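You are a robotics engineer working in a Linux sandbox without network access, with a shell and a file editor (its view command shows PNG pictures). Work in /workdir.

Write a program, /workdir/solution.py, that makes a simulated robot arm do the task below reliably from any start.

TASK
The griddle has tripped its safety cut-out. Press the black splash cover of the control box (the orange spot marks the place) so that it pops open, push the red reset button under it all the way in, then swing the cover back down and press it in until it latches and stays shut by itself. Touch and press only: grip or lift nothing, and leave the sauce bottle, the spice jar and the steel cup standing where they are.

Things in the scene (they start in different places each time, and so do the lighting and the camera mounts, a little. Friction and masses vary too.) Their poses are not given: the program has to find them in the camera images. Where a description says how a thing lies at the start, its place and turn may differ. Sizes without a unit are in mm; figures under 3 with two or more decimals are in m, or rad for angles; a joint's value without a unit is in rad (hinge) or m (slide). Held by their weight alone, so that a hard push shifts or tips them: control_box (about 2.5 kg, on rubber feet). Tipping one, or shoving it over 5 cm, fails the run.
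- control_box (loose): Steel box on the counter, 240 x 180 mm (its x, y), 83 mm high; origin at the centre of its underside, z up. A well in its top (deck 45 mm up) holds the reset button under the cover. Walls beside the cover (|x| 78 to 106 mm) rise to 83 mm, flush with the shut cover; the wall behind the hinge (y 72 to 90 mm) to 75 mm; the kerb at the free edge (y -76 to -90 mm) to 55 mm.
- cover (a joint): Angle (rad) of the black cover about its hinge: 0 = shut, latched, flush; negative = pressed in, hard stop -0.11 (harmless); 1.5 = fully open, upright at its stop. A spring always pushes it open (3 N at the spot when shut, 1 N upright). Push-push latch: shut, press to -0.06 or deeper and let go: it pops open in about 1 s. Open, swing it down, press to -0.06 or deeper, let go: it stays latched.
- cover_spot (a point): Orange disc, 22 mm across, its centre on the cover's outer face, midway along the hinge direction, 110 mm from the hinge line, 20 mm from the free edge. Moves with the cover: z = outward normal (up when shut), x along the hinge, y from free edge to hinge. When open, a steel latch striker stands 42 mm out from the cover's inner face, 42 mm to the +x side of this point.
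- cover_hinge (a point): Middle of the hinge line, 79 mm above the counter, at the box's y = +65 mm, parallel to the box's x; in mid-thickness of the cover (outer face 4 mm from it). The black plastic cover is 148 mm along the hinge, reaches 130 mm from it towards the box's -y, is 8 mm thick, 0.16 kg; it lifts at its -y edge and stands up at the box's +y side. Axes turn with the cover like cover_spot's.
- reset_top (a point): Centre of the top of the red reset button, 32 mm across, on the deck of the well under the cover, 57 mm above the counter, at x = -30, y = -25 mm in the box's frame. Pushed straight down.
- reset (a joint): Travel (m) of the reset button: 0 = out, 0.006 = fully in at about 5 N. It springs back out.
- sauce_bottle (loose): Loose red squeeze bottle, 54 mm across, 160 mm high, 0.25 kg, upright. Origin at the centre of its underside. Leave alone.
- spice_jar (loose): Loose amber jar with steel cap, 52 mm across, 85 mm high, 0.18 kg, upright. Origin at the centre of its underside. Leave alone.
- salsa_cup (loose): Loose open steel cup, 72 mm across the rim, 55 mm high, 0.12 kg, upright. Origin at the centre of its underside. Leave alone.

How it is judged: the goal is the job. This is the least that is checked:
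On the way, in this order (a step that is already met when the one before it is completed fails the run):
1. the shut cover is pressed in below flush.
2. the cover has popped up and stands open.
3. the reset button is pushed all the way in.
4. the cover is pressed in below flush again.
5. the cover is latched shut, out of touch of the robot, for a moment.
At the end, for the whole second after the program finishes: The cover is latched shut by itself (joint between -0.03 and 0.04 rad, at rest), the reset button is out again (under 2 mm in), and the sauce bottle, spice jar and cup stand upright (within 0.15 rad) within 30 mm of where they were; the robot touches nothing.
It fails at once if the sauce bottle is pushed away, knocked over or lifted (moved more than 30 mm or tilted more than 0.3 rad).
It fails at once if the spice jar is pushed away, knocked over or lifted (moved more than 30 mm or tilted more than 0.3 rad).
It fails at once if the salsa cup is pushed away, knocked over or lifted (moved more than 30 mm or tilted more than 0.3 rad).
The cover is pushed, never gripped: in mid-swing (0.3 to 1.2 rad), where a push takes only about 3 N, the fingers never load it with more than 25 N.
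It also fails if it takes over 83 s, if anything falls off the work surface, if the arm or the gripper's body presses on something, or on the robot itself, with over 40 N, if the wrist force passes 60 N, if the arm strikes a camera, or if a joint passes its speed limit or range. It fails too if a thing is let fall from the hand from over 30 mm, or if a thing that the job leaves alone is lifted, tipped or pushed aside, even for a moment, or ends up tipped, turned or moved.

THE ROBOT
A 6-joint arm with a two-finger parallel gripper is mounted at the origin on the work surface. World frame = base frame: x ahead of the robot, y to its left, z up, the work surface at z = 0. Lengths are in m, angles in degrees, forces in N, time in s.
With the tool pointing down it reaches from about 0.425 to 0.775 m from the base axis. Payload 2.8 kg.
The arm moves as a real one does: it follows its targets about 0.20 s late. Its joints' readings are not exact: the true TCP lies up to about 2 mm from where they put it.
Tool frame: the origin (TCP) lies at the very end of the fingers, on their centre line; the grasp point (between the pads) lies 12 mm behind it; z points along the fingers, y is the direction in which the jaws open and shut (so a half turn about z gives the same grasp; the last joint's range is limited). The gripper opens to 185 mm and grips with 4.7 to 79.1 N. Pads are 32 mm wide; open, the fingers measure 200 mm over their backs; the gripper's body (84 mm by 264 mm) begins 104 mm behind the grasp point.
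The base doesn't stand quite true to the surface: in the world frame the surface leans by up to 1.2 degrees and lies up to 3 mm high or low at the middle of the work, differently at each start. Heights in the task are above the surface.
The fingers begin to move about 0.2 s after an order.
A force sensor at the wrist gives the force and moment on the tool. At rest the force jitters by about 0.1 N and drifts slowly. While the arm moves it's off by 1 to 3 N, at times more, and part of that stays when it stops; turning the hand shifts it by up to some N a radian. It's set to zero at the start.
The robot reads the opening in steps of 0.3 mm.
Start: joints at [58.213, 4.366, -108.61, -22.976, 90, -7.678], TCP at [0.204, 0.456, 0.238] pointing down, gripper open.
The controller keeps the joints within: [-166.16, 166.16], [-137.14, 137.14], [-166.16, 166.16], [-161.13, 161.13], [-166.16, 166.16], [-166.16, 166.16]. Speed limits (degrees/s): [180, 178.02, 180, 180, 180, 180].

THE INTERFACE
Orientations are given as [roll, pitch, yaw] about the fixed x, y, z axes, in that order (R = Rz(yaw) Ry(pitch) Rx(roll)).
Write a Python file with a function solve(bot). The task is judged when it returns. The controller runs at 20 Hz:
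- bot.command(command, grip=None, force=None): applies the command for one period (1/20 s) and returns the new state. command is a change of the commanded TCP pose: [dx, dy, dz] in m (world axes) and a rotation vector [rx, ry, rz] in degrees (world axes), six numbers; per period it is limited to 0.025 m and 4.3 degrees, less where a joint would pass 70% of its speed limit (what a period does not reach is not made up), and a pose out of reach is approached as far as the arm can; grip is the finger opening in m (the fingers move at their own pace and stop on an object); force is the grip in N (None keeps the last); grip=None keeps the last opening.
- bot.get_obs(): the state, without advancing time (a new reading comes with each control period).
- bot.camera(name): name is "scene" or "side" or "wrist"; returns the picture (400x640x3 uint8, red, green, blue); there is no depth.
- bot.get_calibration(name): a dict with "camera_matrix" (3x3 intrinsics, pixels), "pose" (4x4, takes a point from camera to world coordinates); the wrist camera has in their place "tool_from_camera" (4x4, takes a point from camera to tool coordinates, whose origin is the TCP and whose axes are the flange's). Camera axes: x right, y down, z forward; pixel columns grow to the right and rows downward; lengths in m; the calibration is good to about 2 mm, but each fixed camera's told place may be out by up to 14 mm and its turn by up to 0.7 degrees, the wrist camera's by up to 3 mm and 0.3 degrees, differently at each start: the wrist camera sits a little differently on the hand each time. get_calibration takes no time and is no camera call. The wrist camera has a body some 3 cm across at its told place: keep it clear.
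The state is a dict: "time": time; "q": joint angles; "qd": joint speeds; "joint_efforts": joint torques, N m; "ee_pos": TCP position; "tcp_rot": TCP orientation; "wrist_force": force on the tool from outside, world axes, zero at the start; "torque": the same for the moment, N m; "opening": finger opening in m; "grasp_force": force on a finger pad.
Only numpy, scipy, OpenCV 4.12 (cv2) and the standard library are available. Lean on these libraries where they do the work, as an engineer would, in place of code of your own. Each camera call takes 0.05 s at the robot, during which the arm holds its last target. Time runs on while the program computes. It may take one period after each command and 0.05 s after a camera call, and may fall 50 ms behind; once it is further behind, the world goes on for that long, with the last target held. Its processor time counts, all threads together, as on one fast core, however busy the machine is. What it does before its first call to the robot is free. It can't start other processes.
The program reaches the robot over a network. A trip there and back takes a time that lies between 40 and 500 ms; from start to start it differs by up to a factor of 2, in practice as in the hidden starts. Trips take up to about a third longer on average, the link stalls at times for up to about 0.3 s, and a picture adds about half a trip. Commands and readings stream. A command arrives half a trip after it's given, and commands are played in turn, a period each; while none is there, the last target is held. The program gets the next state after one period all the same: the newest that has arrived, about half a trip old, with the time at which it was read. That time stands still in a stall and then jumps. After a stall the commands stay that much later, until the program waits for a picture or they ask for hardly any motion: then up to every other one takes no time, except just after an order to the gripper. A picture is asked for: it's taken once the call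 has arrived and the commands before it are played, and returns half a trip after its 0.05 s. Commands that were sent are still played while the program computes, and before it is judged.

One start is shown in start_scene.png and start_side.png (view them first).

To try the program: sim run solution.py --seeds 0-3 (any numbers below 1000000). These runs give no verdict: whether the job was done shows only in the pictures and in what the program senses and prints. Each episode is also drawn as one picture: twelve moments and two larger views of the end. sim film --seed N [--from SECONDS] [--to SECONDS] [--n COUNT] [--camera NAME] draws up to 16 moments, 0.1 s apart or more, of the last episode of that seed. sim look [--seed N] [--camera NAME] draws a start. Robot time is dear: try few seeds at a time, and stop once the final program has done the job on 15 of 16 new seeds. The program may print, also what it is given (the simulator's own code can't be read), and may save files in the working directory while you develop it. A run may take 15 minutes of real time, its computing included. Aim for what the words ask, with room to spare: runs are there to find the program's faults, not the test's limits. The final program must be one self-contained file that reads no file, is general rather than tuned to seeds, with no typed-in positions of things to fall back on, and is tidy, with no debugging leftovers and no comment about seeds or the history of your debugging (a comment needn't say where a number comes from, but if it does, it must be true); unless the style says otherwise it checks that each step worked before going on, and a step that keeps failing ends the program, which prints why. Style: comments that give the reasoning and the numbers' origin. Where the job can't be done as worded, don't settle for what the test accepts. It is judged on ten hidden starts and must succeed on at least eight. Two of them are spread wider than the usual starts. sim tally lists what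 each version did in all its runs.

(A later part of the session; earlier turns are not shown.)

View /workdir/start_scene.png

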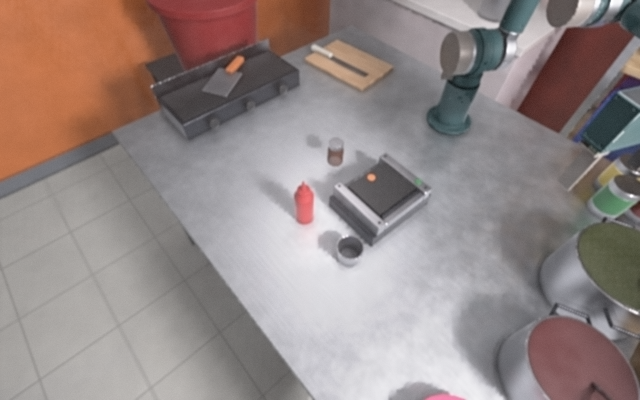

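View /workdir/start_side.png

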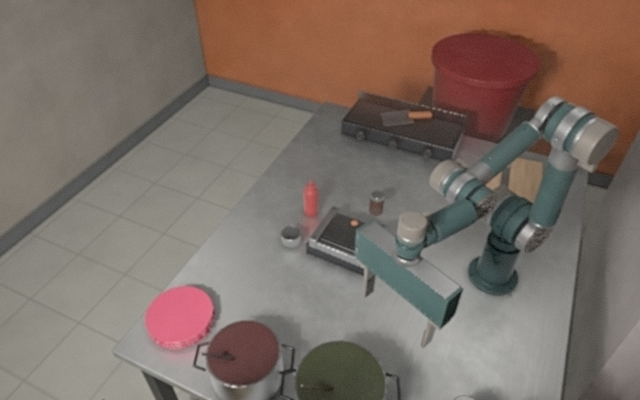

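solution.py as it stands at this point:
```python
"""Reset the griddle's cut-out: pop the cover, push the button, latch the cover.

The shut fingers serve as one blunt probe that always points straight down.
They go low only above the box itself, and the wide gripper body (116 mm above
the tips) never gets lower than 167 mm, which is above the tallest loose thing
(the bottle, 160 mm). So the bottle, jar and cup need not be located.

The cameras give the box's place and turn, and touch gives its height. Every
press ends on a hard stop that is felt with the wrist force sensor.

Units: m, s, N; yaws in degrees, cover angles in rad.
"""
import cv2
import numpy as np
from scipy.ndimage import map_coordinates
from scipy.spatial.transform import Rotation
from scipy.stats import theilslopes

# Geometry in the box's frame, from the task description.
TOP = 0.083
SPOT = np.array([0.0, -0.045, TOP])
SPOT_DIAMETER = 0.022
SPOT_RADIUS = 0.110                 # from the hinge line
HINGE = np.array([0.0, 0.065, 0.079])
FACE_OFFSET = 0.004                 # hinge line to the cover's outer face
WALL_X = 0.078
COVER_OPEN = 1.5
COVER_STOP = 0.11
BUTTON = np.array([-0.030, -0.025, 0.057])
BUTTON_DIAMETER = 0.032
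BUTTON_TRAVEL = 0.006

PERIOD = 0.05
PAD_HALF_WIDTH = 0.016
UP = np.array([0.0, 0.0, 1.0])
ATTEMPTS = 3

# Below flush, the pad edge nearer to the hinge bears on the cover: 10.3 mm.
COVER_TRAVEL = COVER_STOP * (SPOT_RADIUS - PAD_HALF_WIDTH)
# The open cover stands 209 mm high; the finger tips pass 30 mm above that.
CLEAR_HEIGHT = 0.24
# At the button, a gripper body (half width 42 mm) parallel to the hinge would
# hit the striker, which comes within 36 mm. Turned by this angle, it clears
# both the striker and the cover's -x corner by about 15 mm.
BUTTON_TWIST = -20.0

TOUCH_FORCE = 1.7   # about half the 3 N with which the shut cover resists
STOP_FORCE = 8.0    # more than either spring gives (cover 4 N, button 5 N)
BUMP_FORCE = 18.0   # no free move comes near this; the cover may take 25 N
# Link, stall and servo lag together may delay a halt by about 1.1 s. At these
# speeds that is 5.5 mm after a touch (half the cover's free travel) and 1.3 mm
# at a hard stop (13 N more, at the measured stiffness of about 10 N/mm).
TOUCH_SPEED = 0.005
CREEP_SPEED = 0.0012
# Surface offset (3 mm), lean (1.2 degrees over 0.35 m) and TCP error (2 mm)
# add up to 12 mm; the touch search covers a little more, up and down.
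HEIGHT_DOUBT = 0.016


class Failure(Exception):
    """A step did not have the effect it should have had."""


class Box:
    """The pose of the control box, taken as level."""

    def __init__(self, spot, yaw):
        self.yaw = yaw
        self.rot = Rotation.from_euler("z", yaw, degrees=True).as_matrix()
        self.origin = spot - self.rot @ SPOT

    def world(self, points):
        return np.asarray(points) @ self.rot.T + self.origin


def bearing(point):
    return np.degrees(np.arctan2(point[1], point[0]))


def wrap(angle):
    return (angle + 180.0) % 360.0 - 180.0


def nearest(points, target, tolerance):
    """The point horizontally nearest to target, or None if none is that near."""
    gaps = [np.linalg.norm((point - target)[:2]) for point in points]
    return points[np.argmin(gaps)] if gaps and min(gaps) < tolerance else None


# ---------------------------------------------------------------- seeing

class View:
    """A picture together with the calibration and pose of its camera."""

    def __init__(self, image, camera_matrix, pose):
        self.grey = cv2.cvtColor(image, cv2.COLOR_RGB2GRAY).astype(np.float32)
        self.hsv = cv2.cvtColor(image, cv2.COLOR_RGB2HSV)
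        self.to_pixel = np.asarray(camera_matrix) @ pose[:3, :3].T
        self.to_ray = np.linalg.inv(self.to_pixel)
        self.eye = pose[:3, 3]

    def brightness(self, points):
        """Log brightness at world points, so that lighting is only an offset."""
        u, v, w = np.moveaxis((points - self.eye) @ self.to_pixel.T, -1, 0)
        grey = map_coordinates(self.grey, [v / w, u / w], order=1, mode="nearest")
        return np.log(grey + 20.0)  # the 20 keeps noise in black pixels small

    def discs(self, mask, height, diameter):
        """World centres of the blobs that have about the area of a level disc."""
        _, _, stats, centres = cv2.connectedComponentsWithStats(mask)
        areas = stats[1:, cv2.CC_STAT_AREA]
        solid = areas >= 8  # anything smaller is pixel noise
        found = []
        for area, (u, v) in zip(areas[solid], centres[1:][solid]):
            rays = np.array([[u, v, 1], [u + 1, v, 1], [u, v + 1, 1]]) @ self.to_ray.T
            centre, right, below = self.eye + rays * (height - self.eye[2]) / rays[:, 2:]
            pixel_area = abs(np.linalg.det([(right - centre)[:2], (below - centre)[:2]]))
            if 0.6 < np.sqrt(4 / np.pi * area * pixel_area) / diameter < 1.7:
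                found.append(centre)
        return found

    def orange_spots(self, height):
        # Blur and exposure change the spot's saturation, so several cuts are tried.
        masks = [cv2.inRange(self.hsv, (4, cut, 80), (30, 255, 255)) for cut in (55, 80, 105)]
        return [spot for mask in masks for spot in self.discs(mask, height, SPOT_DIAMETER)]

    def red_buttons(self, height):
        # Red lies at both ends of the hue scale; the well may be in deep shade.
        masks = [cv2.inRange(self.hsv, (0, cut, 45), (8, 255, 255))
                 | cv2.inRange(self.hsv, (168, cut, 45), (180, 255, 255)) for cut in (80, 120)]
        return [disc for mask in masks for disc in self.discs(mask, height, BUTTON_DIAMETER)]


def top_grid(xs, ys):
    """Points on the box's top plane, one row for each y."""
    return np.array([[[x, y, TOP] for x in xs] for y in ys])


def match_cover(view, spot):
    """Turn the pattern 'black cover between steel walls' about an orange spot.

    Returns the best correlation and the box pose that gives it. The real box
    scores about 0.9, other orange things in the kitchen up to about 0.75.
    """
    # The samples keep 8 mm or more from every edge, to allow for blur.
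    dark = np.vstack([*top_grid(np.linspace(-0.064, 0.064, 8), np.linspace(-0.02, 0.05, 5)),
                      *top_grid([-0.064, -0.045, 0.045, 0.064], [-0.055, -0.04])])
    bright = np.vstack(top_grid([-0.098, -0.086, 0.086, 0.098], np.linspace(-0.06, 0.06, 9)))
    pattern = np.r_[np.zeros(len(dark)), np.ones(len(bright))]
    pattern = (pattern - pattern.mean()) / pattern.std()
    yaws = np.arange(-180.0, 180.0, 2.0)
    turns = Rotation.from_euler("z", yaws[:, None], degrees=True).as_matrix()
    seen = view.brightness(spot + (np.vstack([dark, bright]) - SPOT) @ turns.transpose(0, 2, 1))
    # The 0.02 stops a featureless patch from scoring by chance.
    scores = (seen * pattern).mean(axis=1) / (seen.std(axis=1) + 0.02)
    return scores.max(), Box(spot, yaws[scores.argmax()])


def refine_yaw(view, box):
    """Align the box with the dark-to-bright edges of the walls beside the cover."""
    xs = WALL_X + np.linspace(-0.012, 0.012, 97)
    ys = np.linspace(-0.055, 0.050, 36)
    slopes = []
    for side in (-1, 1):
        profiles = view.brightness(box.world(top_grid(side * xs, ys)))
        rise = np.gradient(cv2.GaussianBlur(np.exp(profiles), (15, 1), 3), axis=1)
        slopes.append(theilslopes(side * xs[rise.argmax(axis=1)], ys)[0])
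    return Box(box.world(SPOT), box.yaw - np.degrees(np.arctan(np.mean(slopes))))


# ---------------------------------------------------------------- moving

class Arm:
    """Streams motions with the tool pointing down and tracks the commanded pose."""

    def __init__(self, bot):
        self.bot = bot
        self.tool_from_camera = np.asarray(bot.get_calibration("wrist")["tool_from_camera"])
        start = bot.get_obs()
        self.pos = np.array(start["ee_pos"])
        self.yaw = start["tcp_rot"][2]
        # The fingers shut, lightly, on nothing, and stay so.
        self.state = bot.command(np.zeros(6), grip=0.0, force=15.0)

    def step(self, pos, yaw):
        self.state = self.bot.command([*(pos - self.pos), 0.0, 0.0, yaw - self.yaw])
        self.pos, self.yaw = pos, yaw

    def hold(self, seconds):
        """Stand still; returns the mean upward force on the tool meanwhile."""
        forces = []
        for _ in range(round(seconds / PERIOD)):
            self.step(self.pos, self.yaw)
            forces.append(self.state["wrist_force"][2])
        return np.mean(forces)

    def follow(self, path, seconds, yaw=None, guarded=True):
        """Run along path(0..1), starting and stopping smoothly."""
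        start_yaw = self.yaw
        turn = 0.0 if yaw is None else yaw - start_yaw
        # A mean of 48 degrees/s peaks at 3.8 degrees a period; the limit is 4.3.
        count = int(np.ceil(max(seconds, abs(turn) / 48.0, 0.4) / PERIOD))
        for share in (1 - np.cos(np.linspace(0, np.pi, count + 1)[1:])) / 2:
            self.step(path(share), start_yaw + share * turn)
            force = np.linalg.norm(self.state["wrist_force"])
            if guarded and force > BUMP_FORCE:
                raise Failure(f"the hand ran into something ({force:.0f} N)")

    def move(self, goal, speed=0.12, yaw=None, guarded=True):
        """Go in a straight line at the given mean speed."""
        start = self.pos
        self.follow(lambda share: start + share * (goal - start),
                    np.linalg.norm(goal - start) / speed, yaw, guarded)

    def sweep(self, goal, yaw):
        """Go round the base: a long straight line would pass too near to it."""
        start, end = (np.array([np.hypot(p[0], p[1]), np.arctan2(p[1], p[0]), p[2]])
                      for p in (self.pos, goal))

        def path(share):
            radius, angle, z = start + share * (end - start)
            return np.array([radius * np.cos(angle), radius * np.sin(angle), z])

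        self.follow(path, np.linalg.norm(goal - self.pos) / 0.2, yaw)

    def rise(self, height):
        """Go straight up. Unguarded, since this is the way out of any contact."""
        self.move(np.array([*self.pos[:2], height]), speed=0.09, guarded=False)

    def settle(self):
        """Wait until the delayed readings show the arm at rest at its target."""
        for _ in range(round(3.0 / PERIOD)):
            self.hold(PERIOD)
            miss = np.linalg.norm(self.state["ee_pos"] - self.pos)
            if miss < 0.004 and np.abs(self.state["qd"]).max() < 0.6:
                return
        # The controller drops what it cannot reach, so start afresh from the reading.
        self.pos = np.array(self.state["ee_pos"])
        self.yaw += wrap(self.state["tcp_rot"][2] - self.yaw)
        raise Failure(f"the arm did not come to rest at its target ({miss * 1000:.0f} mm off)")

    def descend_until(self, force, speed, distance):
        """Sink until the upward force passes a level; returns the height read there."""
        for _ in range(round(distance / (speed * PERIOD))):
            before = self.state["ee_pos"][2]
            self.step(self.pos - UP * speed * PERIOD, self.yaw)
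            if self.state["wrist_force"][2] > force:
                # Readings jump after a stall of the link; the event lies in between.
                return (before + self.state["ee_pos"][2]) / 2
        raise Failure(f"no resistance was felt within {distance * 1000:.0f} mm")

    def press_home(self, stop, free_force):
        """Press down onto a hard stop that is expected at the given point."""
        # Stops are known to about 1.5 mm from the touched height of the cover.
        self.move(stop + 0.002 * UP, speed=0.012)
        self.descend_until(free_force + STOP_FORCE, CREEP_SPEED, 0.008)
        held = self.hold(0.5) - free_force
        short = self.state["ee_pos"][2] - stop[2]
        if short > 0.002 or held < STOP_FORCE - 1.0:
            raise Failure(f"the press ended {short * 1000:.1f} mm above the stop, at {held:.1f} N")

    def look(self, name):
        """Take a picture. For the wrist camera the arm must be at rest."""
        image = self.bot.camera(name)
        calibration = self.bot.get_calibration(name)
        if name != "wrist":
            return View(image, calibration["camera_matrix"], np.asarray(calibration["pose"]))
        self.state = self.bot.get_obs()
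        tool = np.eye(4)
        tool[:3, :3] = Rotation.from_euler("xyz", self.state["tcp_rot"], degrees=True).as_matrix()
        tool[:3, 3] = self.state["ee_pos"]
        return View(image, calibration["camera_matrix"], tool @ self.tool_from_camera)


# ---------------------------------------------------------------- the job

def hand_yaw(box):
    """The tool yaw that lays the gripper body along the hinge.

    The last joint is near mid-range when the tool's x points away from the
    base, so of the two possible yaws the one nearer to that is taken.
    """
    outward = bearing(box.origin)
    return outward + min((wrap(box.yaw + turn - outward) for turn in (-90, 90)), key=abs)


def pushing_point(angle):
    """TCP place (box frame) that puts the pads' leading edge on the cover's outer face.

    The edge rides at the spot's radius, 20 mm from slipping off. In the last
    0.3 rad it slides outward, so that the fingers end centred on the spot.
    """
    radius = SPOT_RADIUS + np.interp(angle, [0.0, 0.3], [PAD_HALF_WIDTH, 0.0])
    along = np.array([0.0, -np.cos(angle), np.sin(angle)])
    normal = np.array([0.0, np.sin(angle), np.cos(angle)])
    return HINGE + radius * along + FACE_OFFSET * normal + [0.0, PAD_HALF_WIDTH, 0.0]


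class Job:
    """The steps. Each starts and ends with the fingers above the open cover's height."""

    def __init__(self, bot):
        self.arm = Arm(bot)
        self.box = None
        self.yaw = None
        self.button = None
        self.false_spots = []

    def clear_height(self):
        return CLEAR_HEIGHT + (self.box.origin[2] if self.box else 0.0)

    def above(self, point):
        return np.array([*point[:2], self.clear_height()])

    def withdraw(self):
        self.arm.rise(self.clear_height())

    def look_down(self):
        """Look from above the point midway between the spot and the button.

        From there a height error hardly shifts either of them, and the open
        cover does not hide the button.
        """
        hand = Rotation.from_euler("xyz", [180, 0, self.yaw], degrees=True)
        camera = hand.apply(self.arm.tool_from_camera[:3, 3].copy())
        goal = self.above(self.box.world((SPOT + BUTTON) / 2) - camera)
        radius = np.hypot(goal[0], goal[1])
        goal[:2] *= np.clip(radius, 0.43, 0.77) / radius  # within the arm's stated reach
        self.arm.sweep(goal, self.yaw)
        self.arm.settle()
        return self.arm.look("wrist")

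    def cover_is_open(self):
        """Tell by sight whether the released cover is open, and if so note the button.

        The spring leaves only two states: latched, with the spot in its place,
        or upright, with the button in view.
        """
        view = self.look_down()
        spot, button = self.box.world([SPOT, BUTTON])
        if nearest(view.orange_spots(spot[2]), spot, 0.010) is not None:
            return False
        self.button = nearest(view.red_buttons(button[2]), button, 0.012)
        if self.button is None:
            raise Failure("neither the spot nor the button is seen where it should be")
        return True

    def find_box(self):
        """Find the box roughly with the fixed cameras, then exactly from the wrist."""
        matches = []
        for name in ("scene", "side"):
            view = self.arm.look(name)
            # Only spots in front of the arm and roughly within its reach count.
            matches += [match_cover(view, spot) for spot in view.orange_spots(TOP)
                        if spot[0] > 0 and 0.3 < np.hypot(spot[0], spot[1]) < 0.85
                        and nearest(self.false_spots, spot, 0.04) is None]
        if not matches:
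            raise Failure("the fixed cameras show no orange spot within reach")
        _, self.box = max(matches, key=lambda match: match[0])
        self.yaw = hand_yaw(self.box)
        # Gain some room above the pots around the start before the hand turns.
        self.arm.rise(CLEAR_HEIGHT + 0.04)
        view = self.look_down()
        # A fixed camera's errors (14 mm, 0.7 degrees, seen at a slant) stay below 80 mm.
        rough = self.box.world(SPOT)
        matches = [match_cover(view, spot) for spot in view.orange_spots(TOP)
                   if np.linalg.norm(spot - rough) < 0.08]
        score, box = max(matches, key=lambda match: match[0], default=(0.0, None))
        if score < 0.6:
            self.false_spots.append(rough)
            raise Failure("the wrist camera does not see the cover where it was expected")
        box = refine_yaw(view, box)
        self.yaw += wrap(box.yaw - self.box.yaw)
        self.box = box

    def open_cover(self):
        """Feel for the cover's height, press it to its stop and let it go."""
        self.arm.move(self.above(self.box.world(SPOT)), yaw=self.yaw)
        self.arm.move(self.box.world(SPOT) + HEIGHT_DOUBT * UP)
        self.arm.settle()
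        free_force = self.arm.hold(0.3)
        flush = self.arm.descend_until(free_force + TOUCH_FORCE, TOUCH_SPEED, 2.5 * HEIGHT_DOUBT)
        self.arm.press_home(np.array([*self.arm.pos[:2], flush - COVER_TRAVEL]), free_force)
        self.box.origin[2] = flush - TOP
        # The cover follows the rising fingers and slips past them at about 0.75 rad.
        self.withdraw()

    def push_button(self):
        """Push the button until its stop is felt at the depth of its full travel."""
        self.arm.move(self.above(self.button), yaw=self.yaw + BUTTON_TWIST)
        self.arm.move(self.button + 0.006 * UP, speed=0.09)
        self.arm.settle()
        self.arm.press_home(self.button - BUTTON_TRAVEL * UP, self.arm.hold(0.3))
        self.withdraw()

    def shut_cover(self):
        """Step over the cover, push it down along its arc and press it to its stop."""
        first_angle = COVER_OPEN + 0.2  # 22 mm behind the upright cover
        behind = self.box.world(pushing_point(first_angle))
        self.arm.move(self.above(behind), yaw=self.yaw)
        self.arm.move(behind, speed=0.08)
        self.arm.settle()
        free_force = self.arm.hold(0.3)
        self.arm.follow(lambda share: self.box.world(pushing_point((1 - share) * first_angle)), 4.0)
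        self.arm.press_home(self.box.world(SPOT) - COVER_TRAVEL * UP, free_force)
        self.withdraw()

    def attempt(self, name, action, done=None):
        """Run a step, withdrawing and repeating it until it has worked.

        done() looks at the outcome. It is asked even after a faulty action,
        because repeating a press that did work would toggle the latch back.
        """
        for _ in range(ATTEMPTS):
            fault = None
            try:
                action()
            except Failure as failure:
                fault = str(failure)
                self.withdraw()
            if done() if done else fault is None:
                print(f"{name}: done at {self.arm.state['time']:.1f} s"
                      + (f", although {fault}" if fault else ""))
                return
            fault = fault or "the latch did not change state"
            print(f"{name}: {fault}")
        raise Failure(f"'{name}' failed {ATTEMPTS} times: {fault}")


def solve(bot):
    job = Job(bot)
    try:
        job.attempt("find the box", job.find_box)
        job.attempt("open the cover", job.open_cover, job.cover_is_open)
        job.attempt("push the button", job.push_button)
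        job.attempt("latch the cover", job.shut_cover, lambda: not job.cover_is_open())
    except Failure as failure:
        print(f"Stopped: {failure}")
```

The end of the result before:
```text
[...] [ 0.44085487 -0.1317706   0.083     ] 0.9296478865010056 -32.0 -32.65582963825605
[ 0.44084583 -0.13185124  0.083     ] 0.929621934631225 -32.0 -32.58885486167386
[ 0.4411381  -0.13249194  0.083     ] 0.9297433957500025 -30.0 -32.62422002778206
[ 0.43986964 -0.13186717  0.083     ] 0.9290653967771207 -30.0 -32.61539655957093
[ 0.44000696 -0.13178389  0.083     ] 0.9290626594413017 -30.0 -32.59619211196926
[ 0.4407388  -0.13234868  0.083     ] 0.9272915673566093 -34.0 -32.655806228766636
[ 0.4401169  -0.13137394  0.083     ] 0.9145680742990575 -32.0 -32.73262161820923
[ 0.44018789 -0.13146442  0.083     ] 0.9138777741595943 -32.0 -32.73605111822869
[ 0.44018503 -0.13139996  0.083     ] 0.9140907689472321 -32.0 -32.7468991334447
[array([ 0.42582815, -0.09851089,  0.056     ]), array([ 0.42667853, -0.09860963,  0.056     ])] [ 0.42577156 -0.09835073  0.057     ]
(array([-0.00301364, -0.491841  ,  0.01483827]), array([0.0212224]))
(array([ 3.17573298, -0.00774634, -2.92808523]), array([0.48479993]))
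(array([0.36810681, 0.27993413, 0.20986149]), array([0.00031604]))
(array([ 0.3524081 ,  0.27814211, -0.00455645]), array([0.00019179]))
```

```bash
cd /workdir; cat solution.py dbg_tail.py > dbg.py; sim run dbg.py --seeds 0-1
```

```text
seed 0: ran (48.68 s)
  peaks (forces smoothed over 0.04 s; joint_speed as a share of its limit): {'wrist_N': 19.86, 'joint_speed': 0.3}
  printed:
      box [ 0.584 -0.173  0.   ] yaw -58.0 -60.5 rel -44 score 0.93
    find the box: done at 5.8 s
      press t=17.4 [ 0.5445 -0.1951  0.0743] end -1.7 mm f0 0.1 [-0.9  2.8 10.8] q6 -56
    open the cover: done at 20.9 s
      press t=29.2 [ 0.5468 -0.1585  0.0527] end -0.4 mm f0 0.2 [-6.8  2.4 15.5] q6 -32
    push the button: done at 31.4 s
      press t=43.7 [ 0.5445 -0.1951  0.0743] end -1.7 mm f0 0.2 [-0.1  4.4 11.2] q6 -56
    latch the cover: done at 47.2 s
      d/r_43054.pkl
seed 1: ran (45.13 s)
  peaks (forces smoothed over 0.04 s; joint_speed as a share of its limit): {'wrist_N': 14.43, 'joint_speed': 0.26}
  printed:
      box [0.625 0.127 0.   ] yaw 22.0 25.1 rel 14 score 0.92
    find the box: done at 4.5 s
      press t=15.7 [0.6441 0.0861 0.0733] end -1.3 mm f0 0.1 [-13.4   4.   10.2] q6 67
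    open the cover: done at 19.0 s
      press t=26.6 [0.6079 0.0922 0.0517] end -0.1 mm f0 0.1 [-13.1   3.9  12.2] q6 87
    push the button: done at 28.7 s
      press t=40.5 [0.6441 0.0861 0.0733] end -1.3 mm f0 0.2 [-11.9   6.8  10.3] q6 67
    latch the cover: done at 43.8 s
      d/r_32916.pkl
seed 0 drawn, picture: /workdir/pics/film_4_0.png
seed 1 drawn, picture: /workdir/pics/film_4_1.png
2 run
```

```bash
cd /workdir; sim film --seed 0 --from 23 --to 46 --n 16 --camera scene; cat > t4.py <<'E'
import pickle,cv2,numpy as np,sys
out=[]
for f in sys.argv[1:]:
    V,L=pickle.load(open(f,'rb'));im=np.full((300,1700,3),255,'u1');x=L[:,0]*28
    for k in range(-10,25,5): cv2.line(im,(0,200-k*8),(1700,200-k*8),(220,)*3)
    for k in range(0,61,5): cv2.putText(im,str(k),(k*28,295),0,.4,(0,0,0))
    for y,c in((200-L[:,7]*8,(0,0,255)),(200-L[:,8]*8,(0,160,0)),(200-L[:,9]*8,(255,0,0)),(300-L[:,6]*1000,(0,0,0))):
        cv2.polylines(im,[np.c_[x,y].astype('i4')],0,c)
    out.append(im)
cv2.imwrite('m.png',np.vstack(out))
E
python3 t4.py d/r_43054.pkl d/r_32916.pkl; ls -t pics | head -1
```

View /workdir/m.png

View /workdir/pics/film_4_1.png

```text
picture: /workdir/pics/part_0_0.png
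part_0_0.png
```

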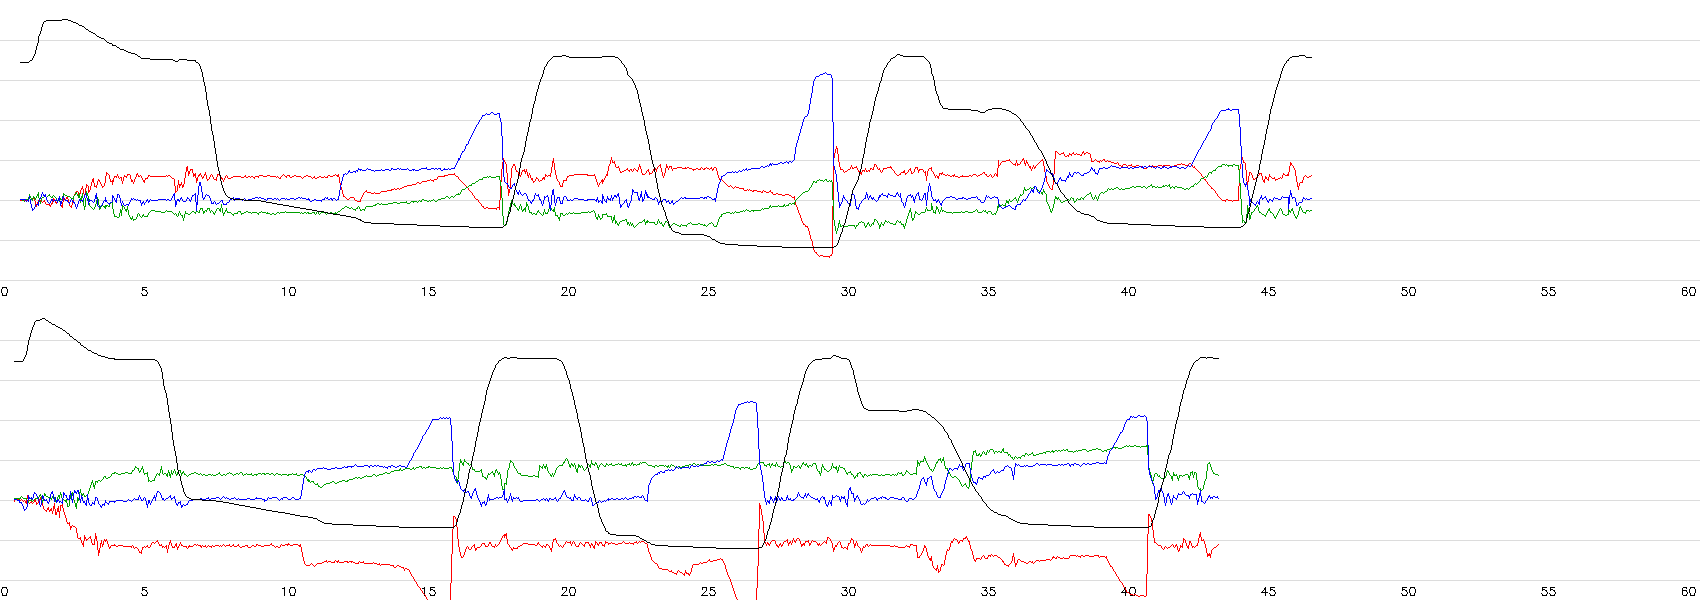

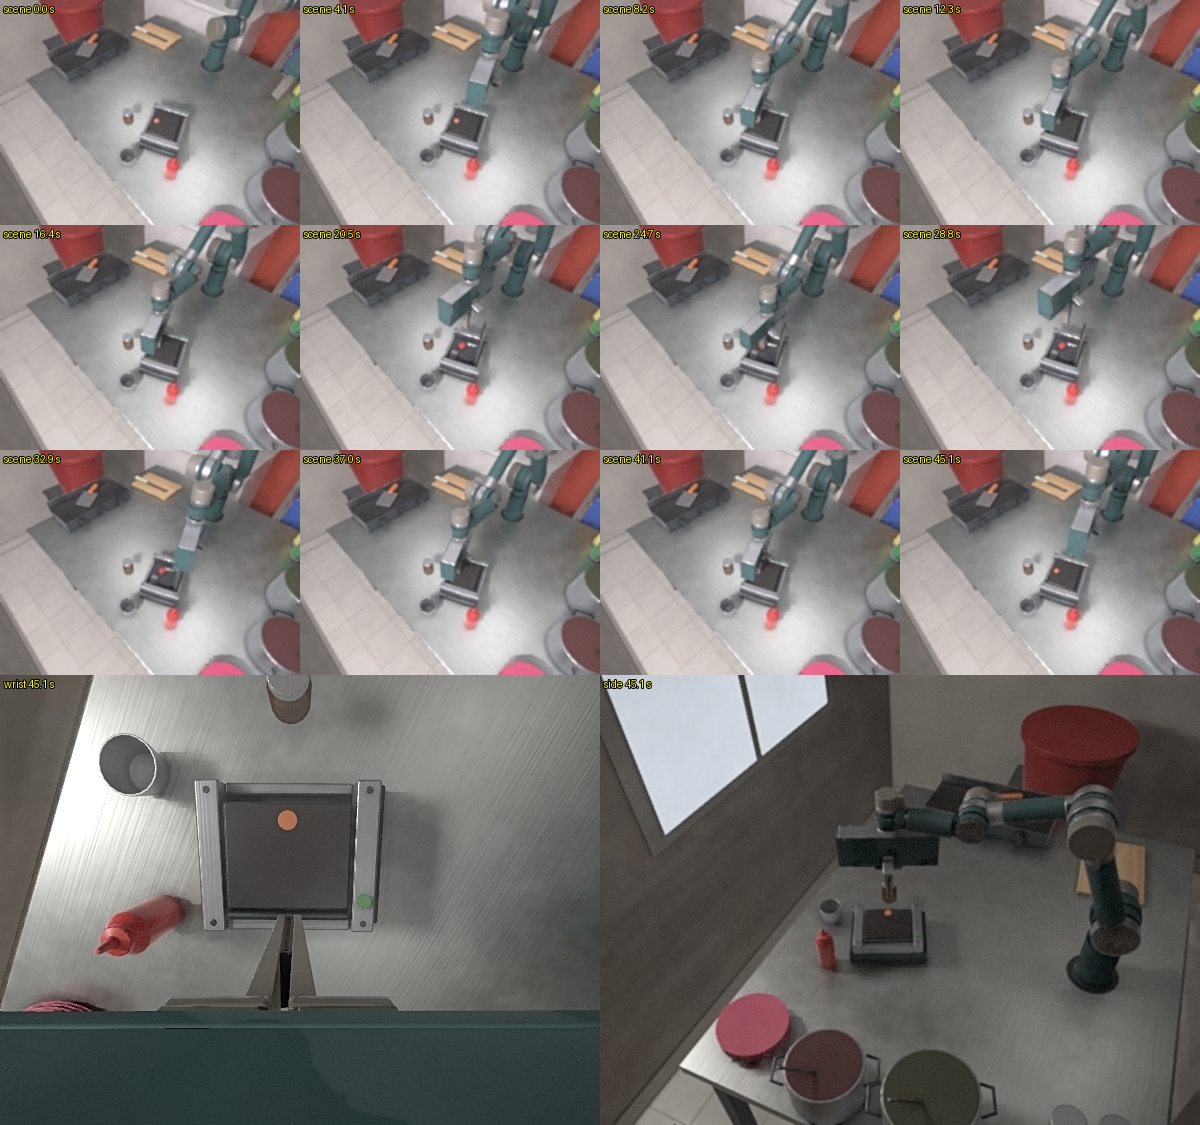

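```bash
cd /workdir; python3 - <<'E'
s=open('solution.py').read()
def rep(a,b):
    global s
    assert s.count(a)==1,a
    s=s.replace(a,b)
rep('''        start_yaw = self.yaw
''','''        start_yaw = self.yaw
        # Turning the hand shifts the sensor's zero by several N: watch only the change.
        start_force = np.array(self.state["wrist_force"])
''')
rep('np.linalg.norm(self.state["wrist_force"])','np.linalg.norm(self.state["wrist_force"] - start_force)')
rep('''        self.arm.press_home(np.array([*self.arm.pos[:2], flush - COVER_TRAVEL]), free_force)
        self.box.origin[2] = flush - TOP
''','''        self.box.origin[2] = flush - TOP
        self.arm.press_home(self.box.world(SPOT) - COVER_TRAVEL * UP, free_force)
''')
rep("BUMP_FORCE = 18.0   # no free move comes near this; the cover may take 25 N","BUMP_FORCE = 18.0   # above the sensor's errors, below the 25 N the cover may take")
open('solution.py','w').write(s)
E
cat solution.py dbg_tail.py > dbg.py; sim run dbg.py --seeds 3,7,8,9
```

View /workdir/pics/part_0_0.png

```text
seed 3: ran (49.49 s)
  peaks (forces smoothed over 0.04 s; joint_speed as a share of its limit): {'wrist_N': 15.52, 'joint_speed': 0.22}
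  printed:
      box [ 0.46  -0.215  0.   ] yaw 14.0 14.9 rel 40 score 0.91
    find the box: done at 5.3 s
      press t=18.3 [ 0.472  -0.2583  0.0672] end -1.7 mm f0 -0.1 [-1.8  2.7 10.9] q6 39
    open the cover: done at 21.7 s
      press t=30.4 [ 0.4392 -0.2468  0.0456] end -1.5 mm f0 -0.1 [-6.8  3.3 13.4] q6 58
    push the button: done at 32.6 s
      press t=44.7 [ 0.472  -0.2583  0.0672] end -1.8 mm f0 -0.0 [-1.   0.8 10.7] q6 39
    latch the cover: done at 48.1 s
      d/r_62859.pkl
seed 7: ran (46.23 s)
  peaks (forces smoothed over 0.04 s; joint_speed as a share of its limit): {'wrist_N': 16.41, 'joint_speed': 0.33}
  printed:
      box [0.506 0.069 0.   ] yaw -18.0 -20.2 rel -28 score 0.92
    find the box: done at 4.6 s
      press t=15.7 [0.4901 0.0271 0.0746] end -1.7 mm f0 0.1 [-3.5  4.7 10.9] q6 -74
    open the cover: done at 19.0 s
      press t=27.2 [0.4702 0.0566 0.053 ] end -0.6 mm f0 0.0 [-8.1  2.1 13.9] q6 -51
    push the button: done at 29.3 s
      press t=41.4 [0.4901 0.0271 0.0746] end -1.7 mm f0 0.0 [-3.2  4.6 11. ] q6 -74
    latch the cover: done at 44.9 s
      d/r_86172.pkl
seed 8: ran (46.84 s)
  peaks (forces smoothed over 0.04 s; joint_speed as a share of its limit): {'wrist_N': 13.98, 'joint_speed': 0.3}
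  printed:
      box [0.585 0.289 0.   ] yaw 14.0 11.4 rel -15 score 0.92
    find the box: done at 4.5 s
      press t=16.1 [0.5941 0.2445 0.0734] end -1.7 mm f0 0.0 [-3.9 -1.1 10.1] q6 -85
    open the cover: done at 19.4 s
      press t=27.8 [0.5606 0.2585 0.0518] end -0.6 mm f0 0.1 [-5.1 -2.8 12.3] q6 -63
    push the button: done at 29.9 s
      press t=42.2 [0.5941 0.2445 0.0734] end -1.8 mm f0 0.0 [-4.3  1.7 10.4] q6 -85
    latch the cover: done at 45.5 s
      d/r_74019.pkl
seed 9: ran (47.38 s)
  peaks (forces smoothed over 0.04 s; joint_speed as a share of its limit): {'wrist_N': 14.85, 'joint_speed': 0.25}
  printed:
      box [ 0.653 -0.13   0.   ] yaw 32.0 28.4 rel 40 score 0.92
    find the box: done at 5.2 s
      press t=16.8 [ 0.6746 -0.1692  0.0738] end -1.8 mm f0 -0.2 [-11.5   1.3  10.2] q6 42
    open the cover: done at 20.3 s
      press t=28.2 [ 0.6387 -0.1664  0.0521] end -0.4 mm f0 0.0 [-13.2   1.4  11.8] q6 61
    push the button: done at 30.4 s
      press t=42.6 [ 0.6746 -0.1692  0.0738] end -1.8 mm f0 -0.0 [-7.1 -1.5  9.8] q6 42
    latch the cover: done at 46.0 s
      d/r_74217.pkl
seed 3 drawn, picture: /workdir/pics/film_8_3.png
seed 7 drawn, picture: /workdir/pics/film_8_7.png
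seed 8 drawn, picture: /workdir/pics/film_8_8.png
seed 9 drawn, picture: /workdir/pics/film_8_9.png
4 run
```

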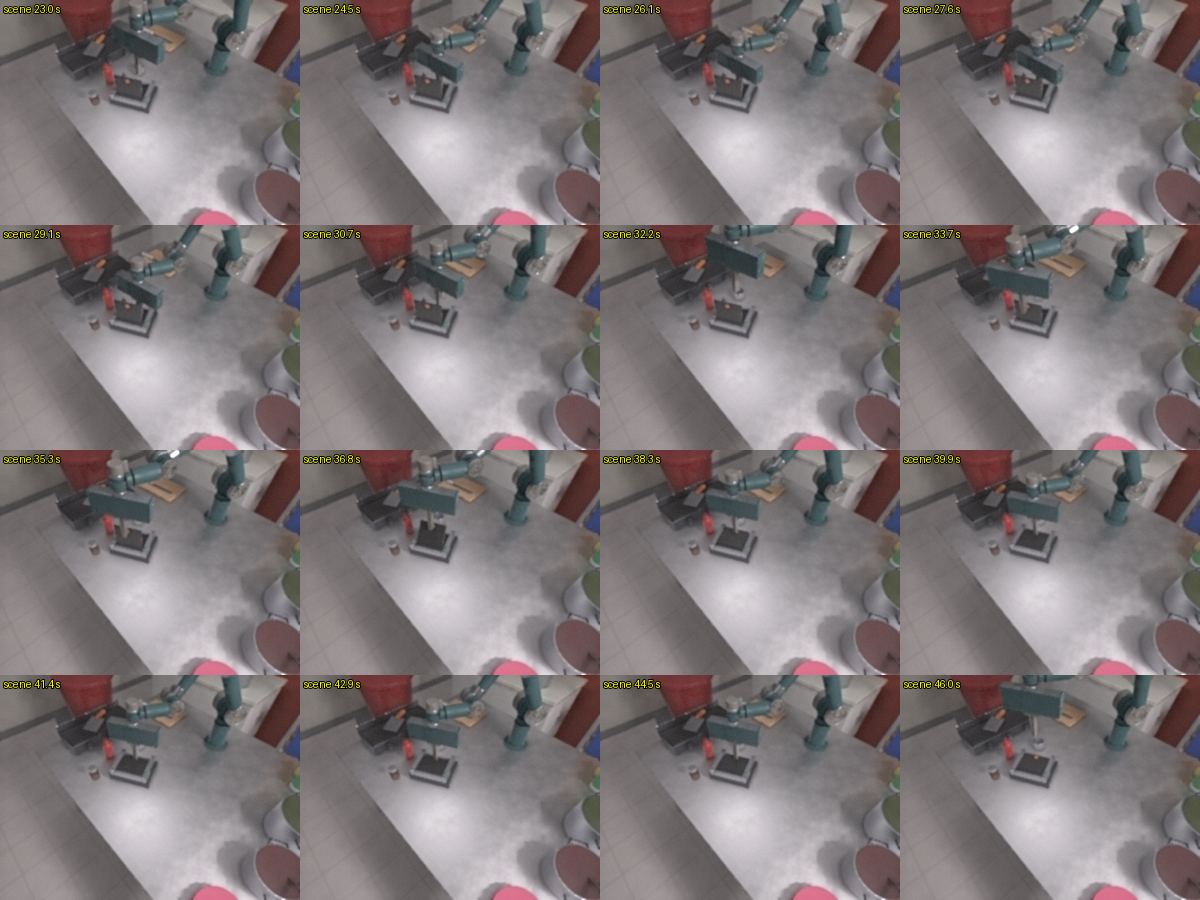

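```bash
cd /workdir; cat > t5.py <<'E'
import pickle,glob,numpy as np
for f in glob.glob('d/r_*.pkl'):
    V,L=pickle.load(open(f,'rb'));i=L[:,6].argmin();S=L[i-130:i+1];S=S[S[:,6]<L[i,6]+.012]
    k=np.argmax(S[:,9]>1.5);j=np.argmax(S[:,9]>5.8)
    sw=L[i+80:];sw=sw[:sw[:,6].argmin()];f0=sw[0,7:10];sw=sw[sw[:,6]>.1]
    print(f,'travel %.1f..%.1f'%((S[k,6]-S[j,6])*1e3,(S[k-1,6]-S[j,6])*1e3),'to end %.1f'%((S[k,6]-S[-1,6])*1e3),'F before stop %.1f'%S[j-8,9],'swing max %.1f'%np.linalg.norm(sw[:,7:10]-f0,axis=1).max(),'q3',L[:,12].min().round(),L[:,12].max().round())
E
python3 t5.py; sim run solution.py --seeds 100-105
```

```text
d/r_86172.pkl travel 5.9..6.7 to end 6.2 F before stop 4.8 swing max 4.6 q3 -133.0 -97.0
d/r_74217.pkl travel 5.5..6.4 to end 5.7 F before stop 4.6 swing max 4.6 q3 -109.0 -65.0
d/r_74019.pkl travel 5.9..6.6 to end 6.0 F before stop 4.6 swing max 5.2 q3 -109.0 -68.0
d/r_62859.pkl travel 5.4..6.0 to end 5.7 F before stop 4.6 swing max 4.7 q3 -128.0 -102.0
d/r_32916.pkl travel 5.4..6.2 to end 5.6 F before stop 4.7 swing max 5.7 q3 -109.0 -77.0
d/r_43054.pkl travel 5.3..6.0 to end 5.6 F before stop 4.7 swing max 3.8 q3 -113.0 -69.0
seed 100: ran (46.32 s)
  peaks (forces smoothed over 0.04 s; joint_speed as a share of its limit): {'wrist_N': 15.57, 'joint_speed': 0.31}
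  printed:
    find the box: done at 4.7 s
    open the cover: done at 19.4 s
    push the button: done at 29.6 s
    latch the cover: done at 45.0 s
seed 101: ran (49.17 s)
  peaks (forces smoothed over 0.04 s; joint_speed as a share of its limit): {'wrist_N': 16.87, 'joint_speed': 0.24}
  printed:
    find the box: done at 5.6 s
    open the cover: done at 21.1 s
    push the button: done at 32.2 s
    latch the cover: done at 47.8 s
seed 102: ran (48.06 s)
  peaks (forces smoothed over 0.04 s; joint_speed as a share of its limit): {'wrist_N': 17.04, 'joint_speed': 0.31}
  printed:
    find the box: done at 5.6 s
    open the cover: done at 21.0 s
    push the button: done at 31.4 s
    latch the cover: done at 46.7 s
seed 103: ran (48.79 s)
  peaks (forces smoothed over 0.04 s; joint_speed as a share of its limit): {'wrist_N': 18.07, 'joint_speed': 0.22}
  printed:
    find the box: done at 5.5 s
    open the cover: done at 21.3 s
    push the button: done at 31.8 s
    latch the cover: done at 47.4 s
seed 104: ran (45.94 s)
  peaks (forces smoothed over 0.04 s; joint_speed as a share of its limit): {'wrist_N': 16.88, 'joint_speed': 0.3}
  printed:
    find the box: done at 4.5 s
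    open the cover: done at 19.1 s
    push the button: done at 29.1 s
    latch the cover: done at 44.6 s
seed 105: ran (47.23 s)
  peaks (forces smoothed over 0.04 s; joint_speed as a share of its limit): {'wrist_N': 16.96, 'joint_speed': 0.29}
  printed:
    find the box: done at 5.0 s
    open the cover: done at 19.7 s
    push the button: done at 30.1 s
    latch the cover: done at 45.8 s
seed 100 drawn, picture: /workdir/pics/film_14_100.png
seed 101 drawn, picture: /workdir/pics/film_14_101.png
seed 102 drawn, picture: /workdir/pics/film_14_102.png
seed 103 drawn, picture: /workdir/pics/film_14_103.png
seed 104 drawn, picture: /workdir/pics/film_14_104.png
seed 105 drawn, picture: /workdir/pics/film_14_105.png
6 run
```

```bash
cd /workdir; sim run solution.py --seeds 106-110 | grep -v drawn; sim run solution.py --seeds 111-115 | grep -v drawn; sim tally; python3 - <<'E'
import cv2,glob,numpy as np
T=[]
for s in range(100,116):
    im=cv2.imread(glob.glob(f'pics/film_*_{s}.png')[0])
    c=lambda r,k:im[r*225:r*225+225,k*300+40:k*300+250]
    t=np.hstack([c(0,0),c(1,3),c(2,3),cv2.resize(im[675:,:600],(300,225))]).copy();cv2.putText(t,str(s),(5,215),0,.6,(0,255,255),2);T.append(t)
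for n in (0,1): cv2.imwrite(f'm{n}.png',np.vstack([np.hstack(T[i:i+2]) for i in range(8*n,8*n+8,2)]))
E
```

View /workdir/m0.png

View /workdir/m1.png

```text
seed 106: ran (50.11 s)
  peaks (forces smoothed over 0.04 s; joint_speed as a share of its limit): {'wrist_N': 15.06, 'joint_speed': 0.28}
  printed:
    find the box: done at 6.8 s
    open the cover: done at 22.6 s
    push the button: done at 33.1 s
    latch the cover: done at 48.7 s
seed 107: ran (49.15 s)
  peaks (forces smoothed over 0.04 s; joint_speed as a share of its limit): {'wrist_N': 15.41, 'joint_speed': 0.25}
  printed:
    find the box: done at 5.6 s
    open the cover: done at 21.2 s
    push the button: done at 31.6 s
    latch the cover: done at 47.8 s
seed 108: ran (47.7 s)
  peaks (forces smoothed over 0.04 s; joint_speed as a share of its limit): {'wrist_N': 15.87, 'joint_speed': 0.3}
  printed:
    find the box: done at 4.8 s
    open the cover: done at 19.9 s
    push the button: done at 30.7 s
    latch the cover: done at 46.3 s
seed 109: ran (47.11 s)
  peaks (forces smoothed over 0.04 s; joint_speed as a share of its limit): {'wrist_N': 15.07, 'joint_speed': 0.3}
  printed:
    find the box: done at 4.5 s
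    open the cover: done at 19.4 s
    push the button: done at 30.3 s
    latch the cover: done at 45.7 s
seed 110: ran (47.55 s)
  peaks (forces smoothed over 0.04 s; joint_speed as a share of its limit): {'wrist_N': 17.57, 'joint_speed': 0.24}
  printed:
    find the box: done at 4.8 s
    open the cover: done at 19.7 s
    push the button: done at 30.7 s
    latch the cover: done at 46.2 s
5 run
seed 111: ran (47.07 s)
  peaks (forces smoothed over 0.04 s; joint_speed as a share of its limit): {'wrist_N': 15.9, 'joint_speed': 0.23}
  printed:
    find the box: done at 5.3 s
    open the cover: done at 19.7 s
    push the button: done at 30.0 s
    latch the cover: done at 45.7 s
seed 112: ran (49.31 s)
  peaks (forces smoothed over 0.04 s; joint_speed as a share of its limit): {'wrist_N': 16.36, 'joint_speed': 0.25}
  printed:
    find the box: done at 5.0 s
    open the cover: done at 21.0 s
    push the button: done at 32.1 s
    latch the cover: done at 47.9 s
seed 113: ran (47.96 s)
  peaks (forces smoothed over 0.04 s; joint_speed as a share of its limit): {'wrist_N': 16.69, 'joint_speed': 0.24}
  printed:
    find the box: done at 5.5 s
    open the cover: done at 20.4 s
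    push the button: done at 30.6 s
    latch the cover: done at 46.6 s
seed 114: ran (47.79 s)
  peaks (forces smoothed over 0.04 s; joint_speed as a share of its limit): {'wrist_N': 15.45, 'joint_speed': 0.21}
  printed:
    find the box: done at 4.8 s
    open the cover: done at 20.0 s
    push the button: done at 30.8 s
    latch the cover: done at 46.4 s
seed 115: ran (49.12 s)
  peaks (forces smoothed over 0.04 s; joint_speed as a share of its limit): {'wrist_N': 18.11, 'joint_speed': 0.23}
  printed:
    find the box: done at 5.7 s
    open the cover: done at 21.2 s
    push the button: done at 31.8 s
    latch the cover: done at 47.7 s
5 run
version 1, p0.py: 1 runs, on seeds 0; peak wrist force 0 N, highest fall 0 mm, largest shift of a thing to be left alone 0 mm
version 2, p1.py: 1 runs, on seeds 2; peak wrist force 26 N, highest fall 0 mm, largest shift of a thing to be left alone 0 mm
version 3, dbg.py: 2 runs, on seeds 0-1; peak wrist force 20 N, highest fall 0 mm, largest shift of a thing to be left alone 0 mm
version 4, dbg.py: 4 runs, on seeds 3,7-9; peak wrist force 16 N, highest fall 0 mm, largest shift of a thing to be left alone 0 mm
version 5, solution.py as it stands: 16 runs, on seeds 100-115; peak wrist force 18 N, highest fall 0 mm, largest shift of a thing to be left alone 0 mm
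```

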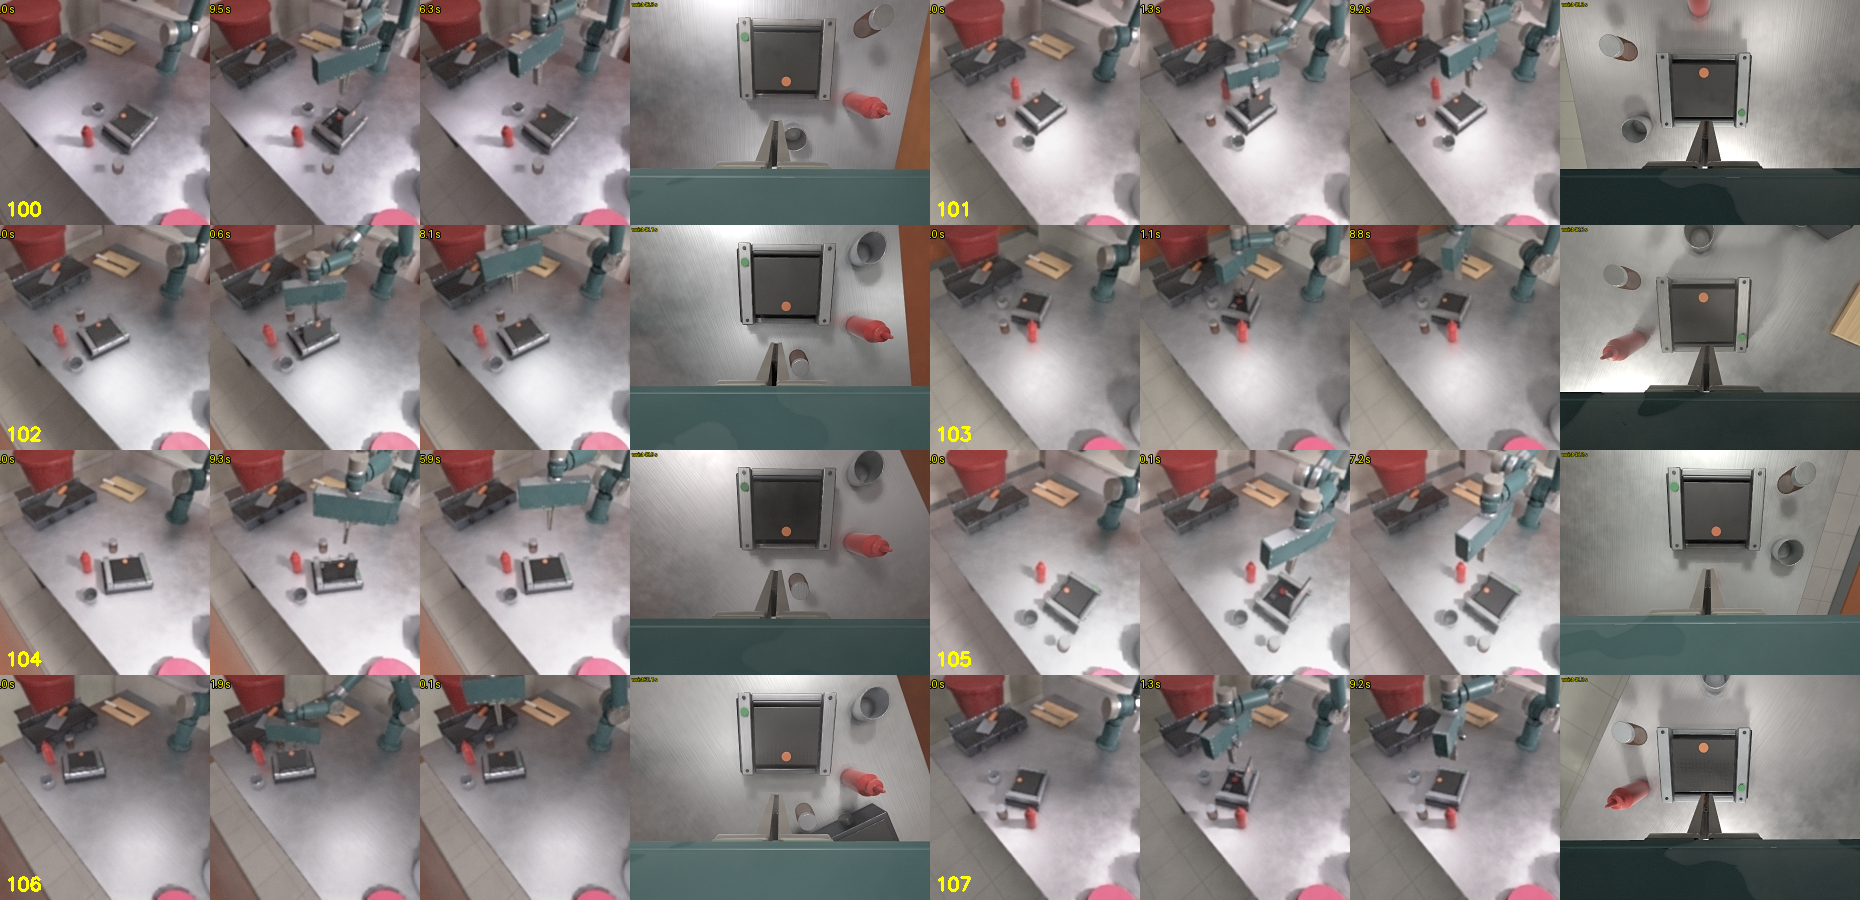

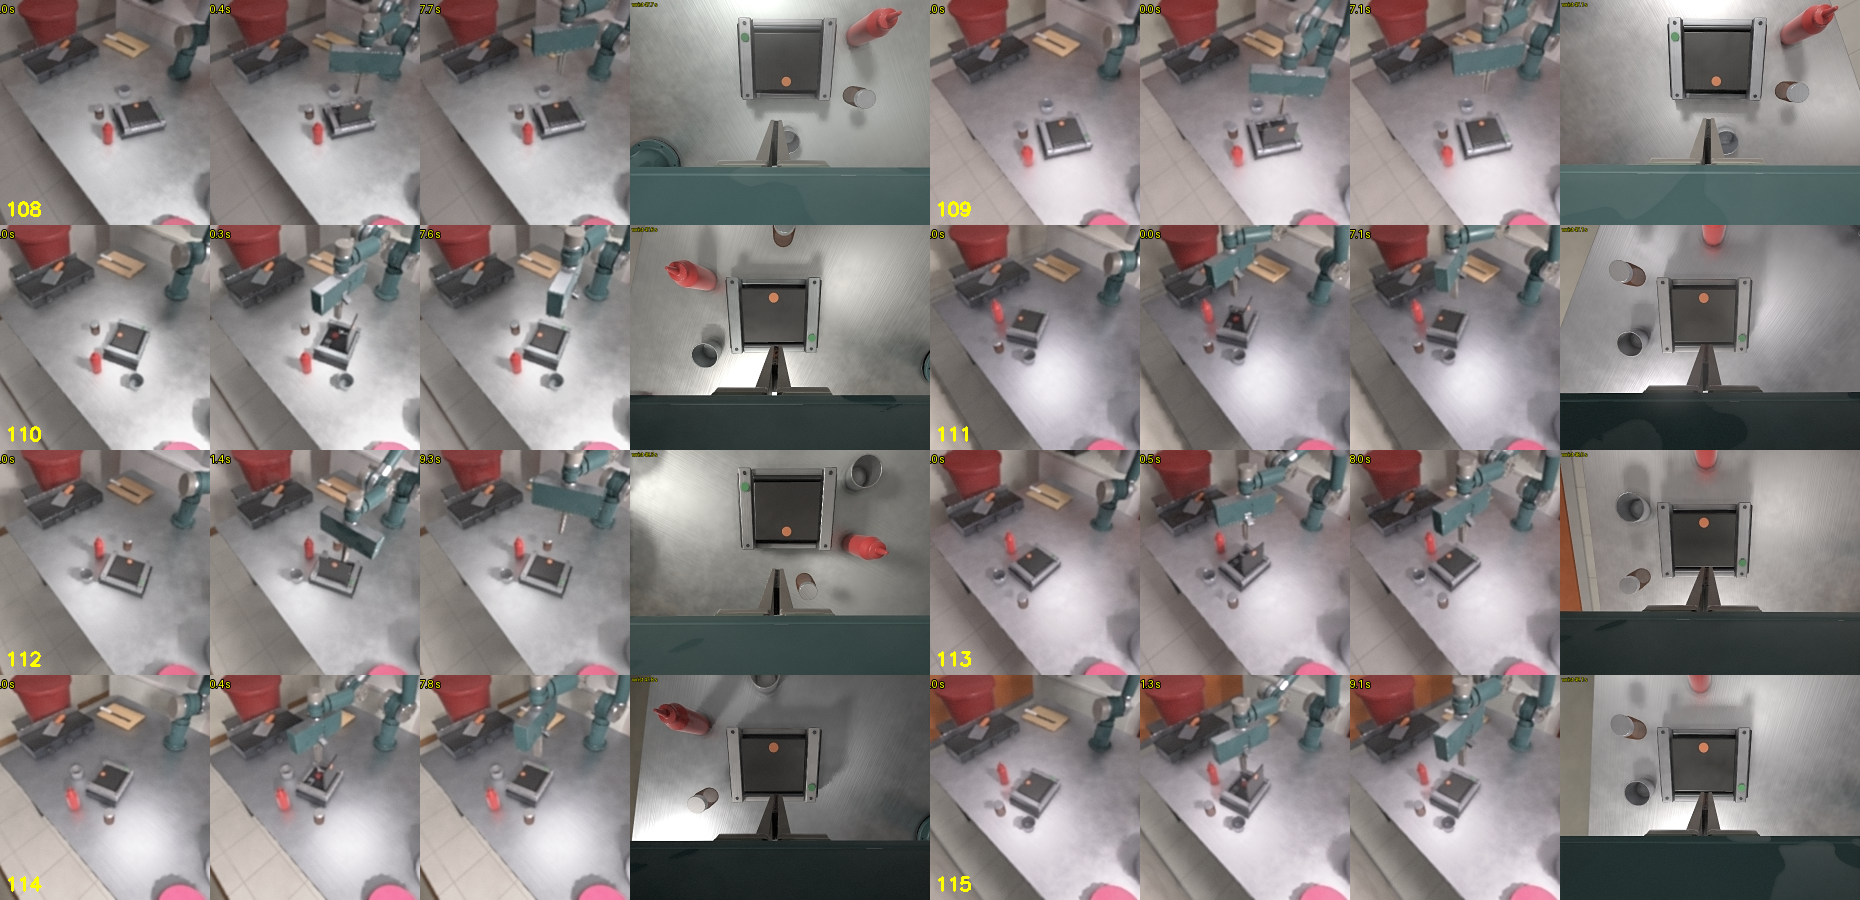

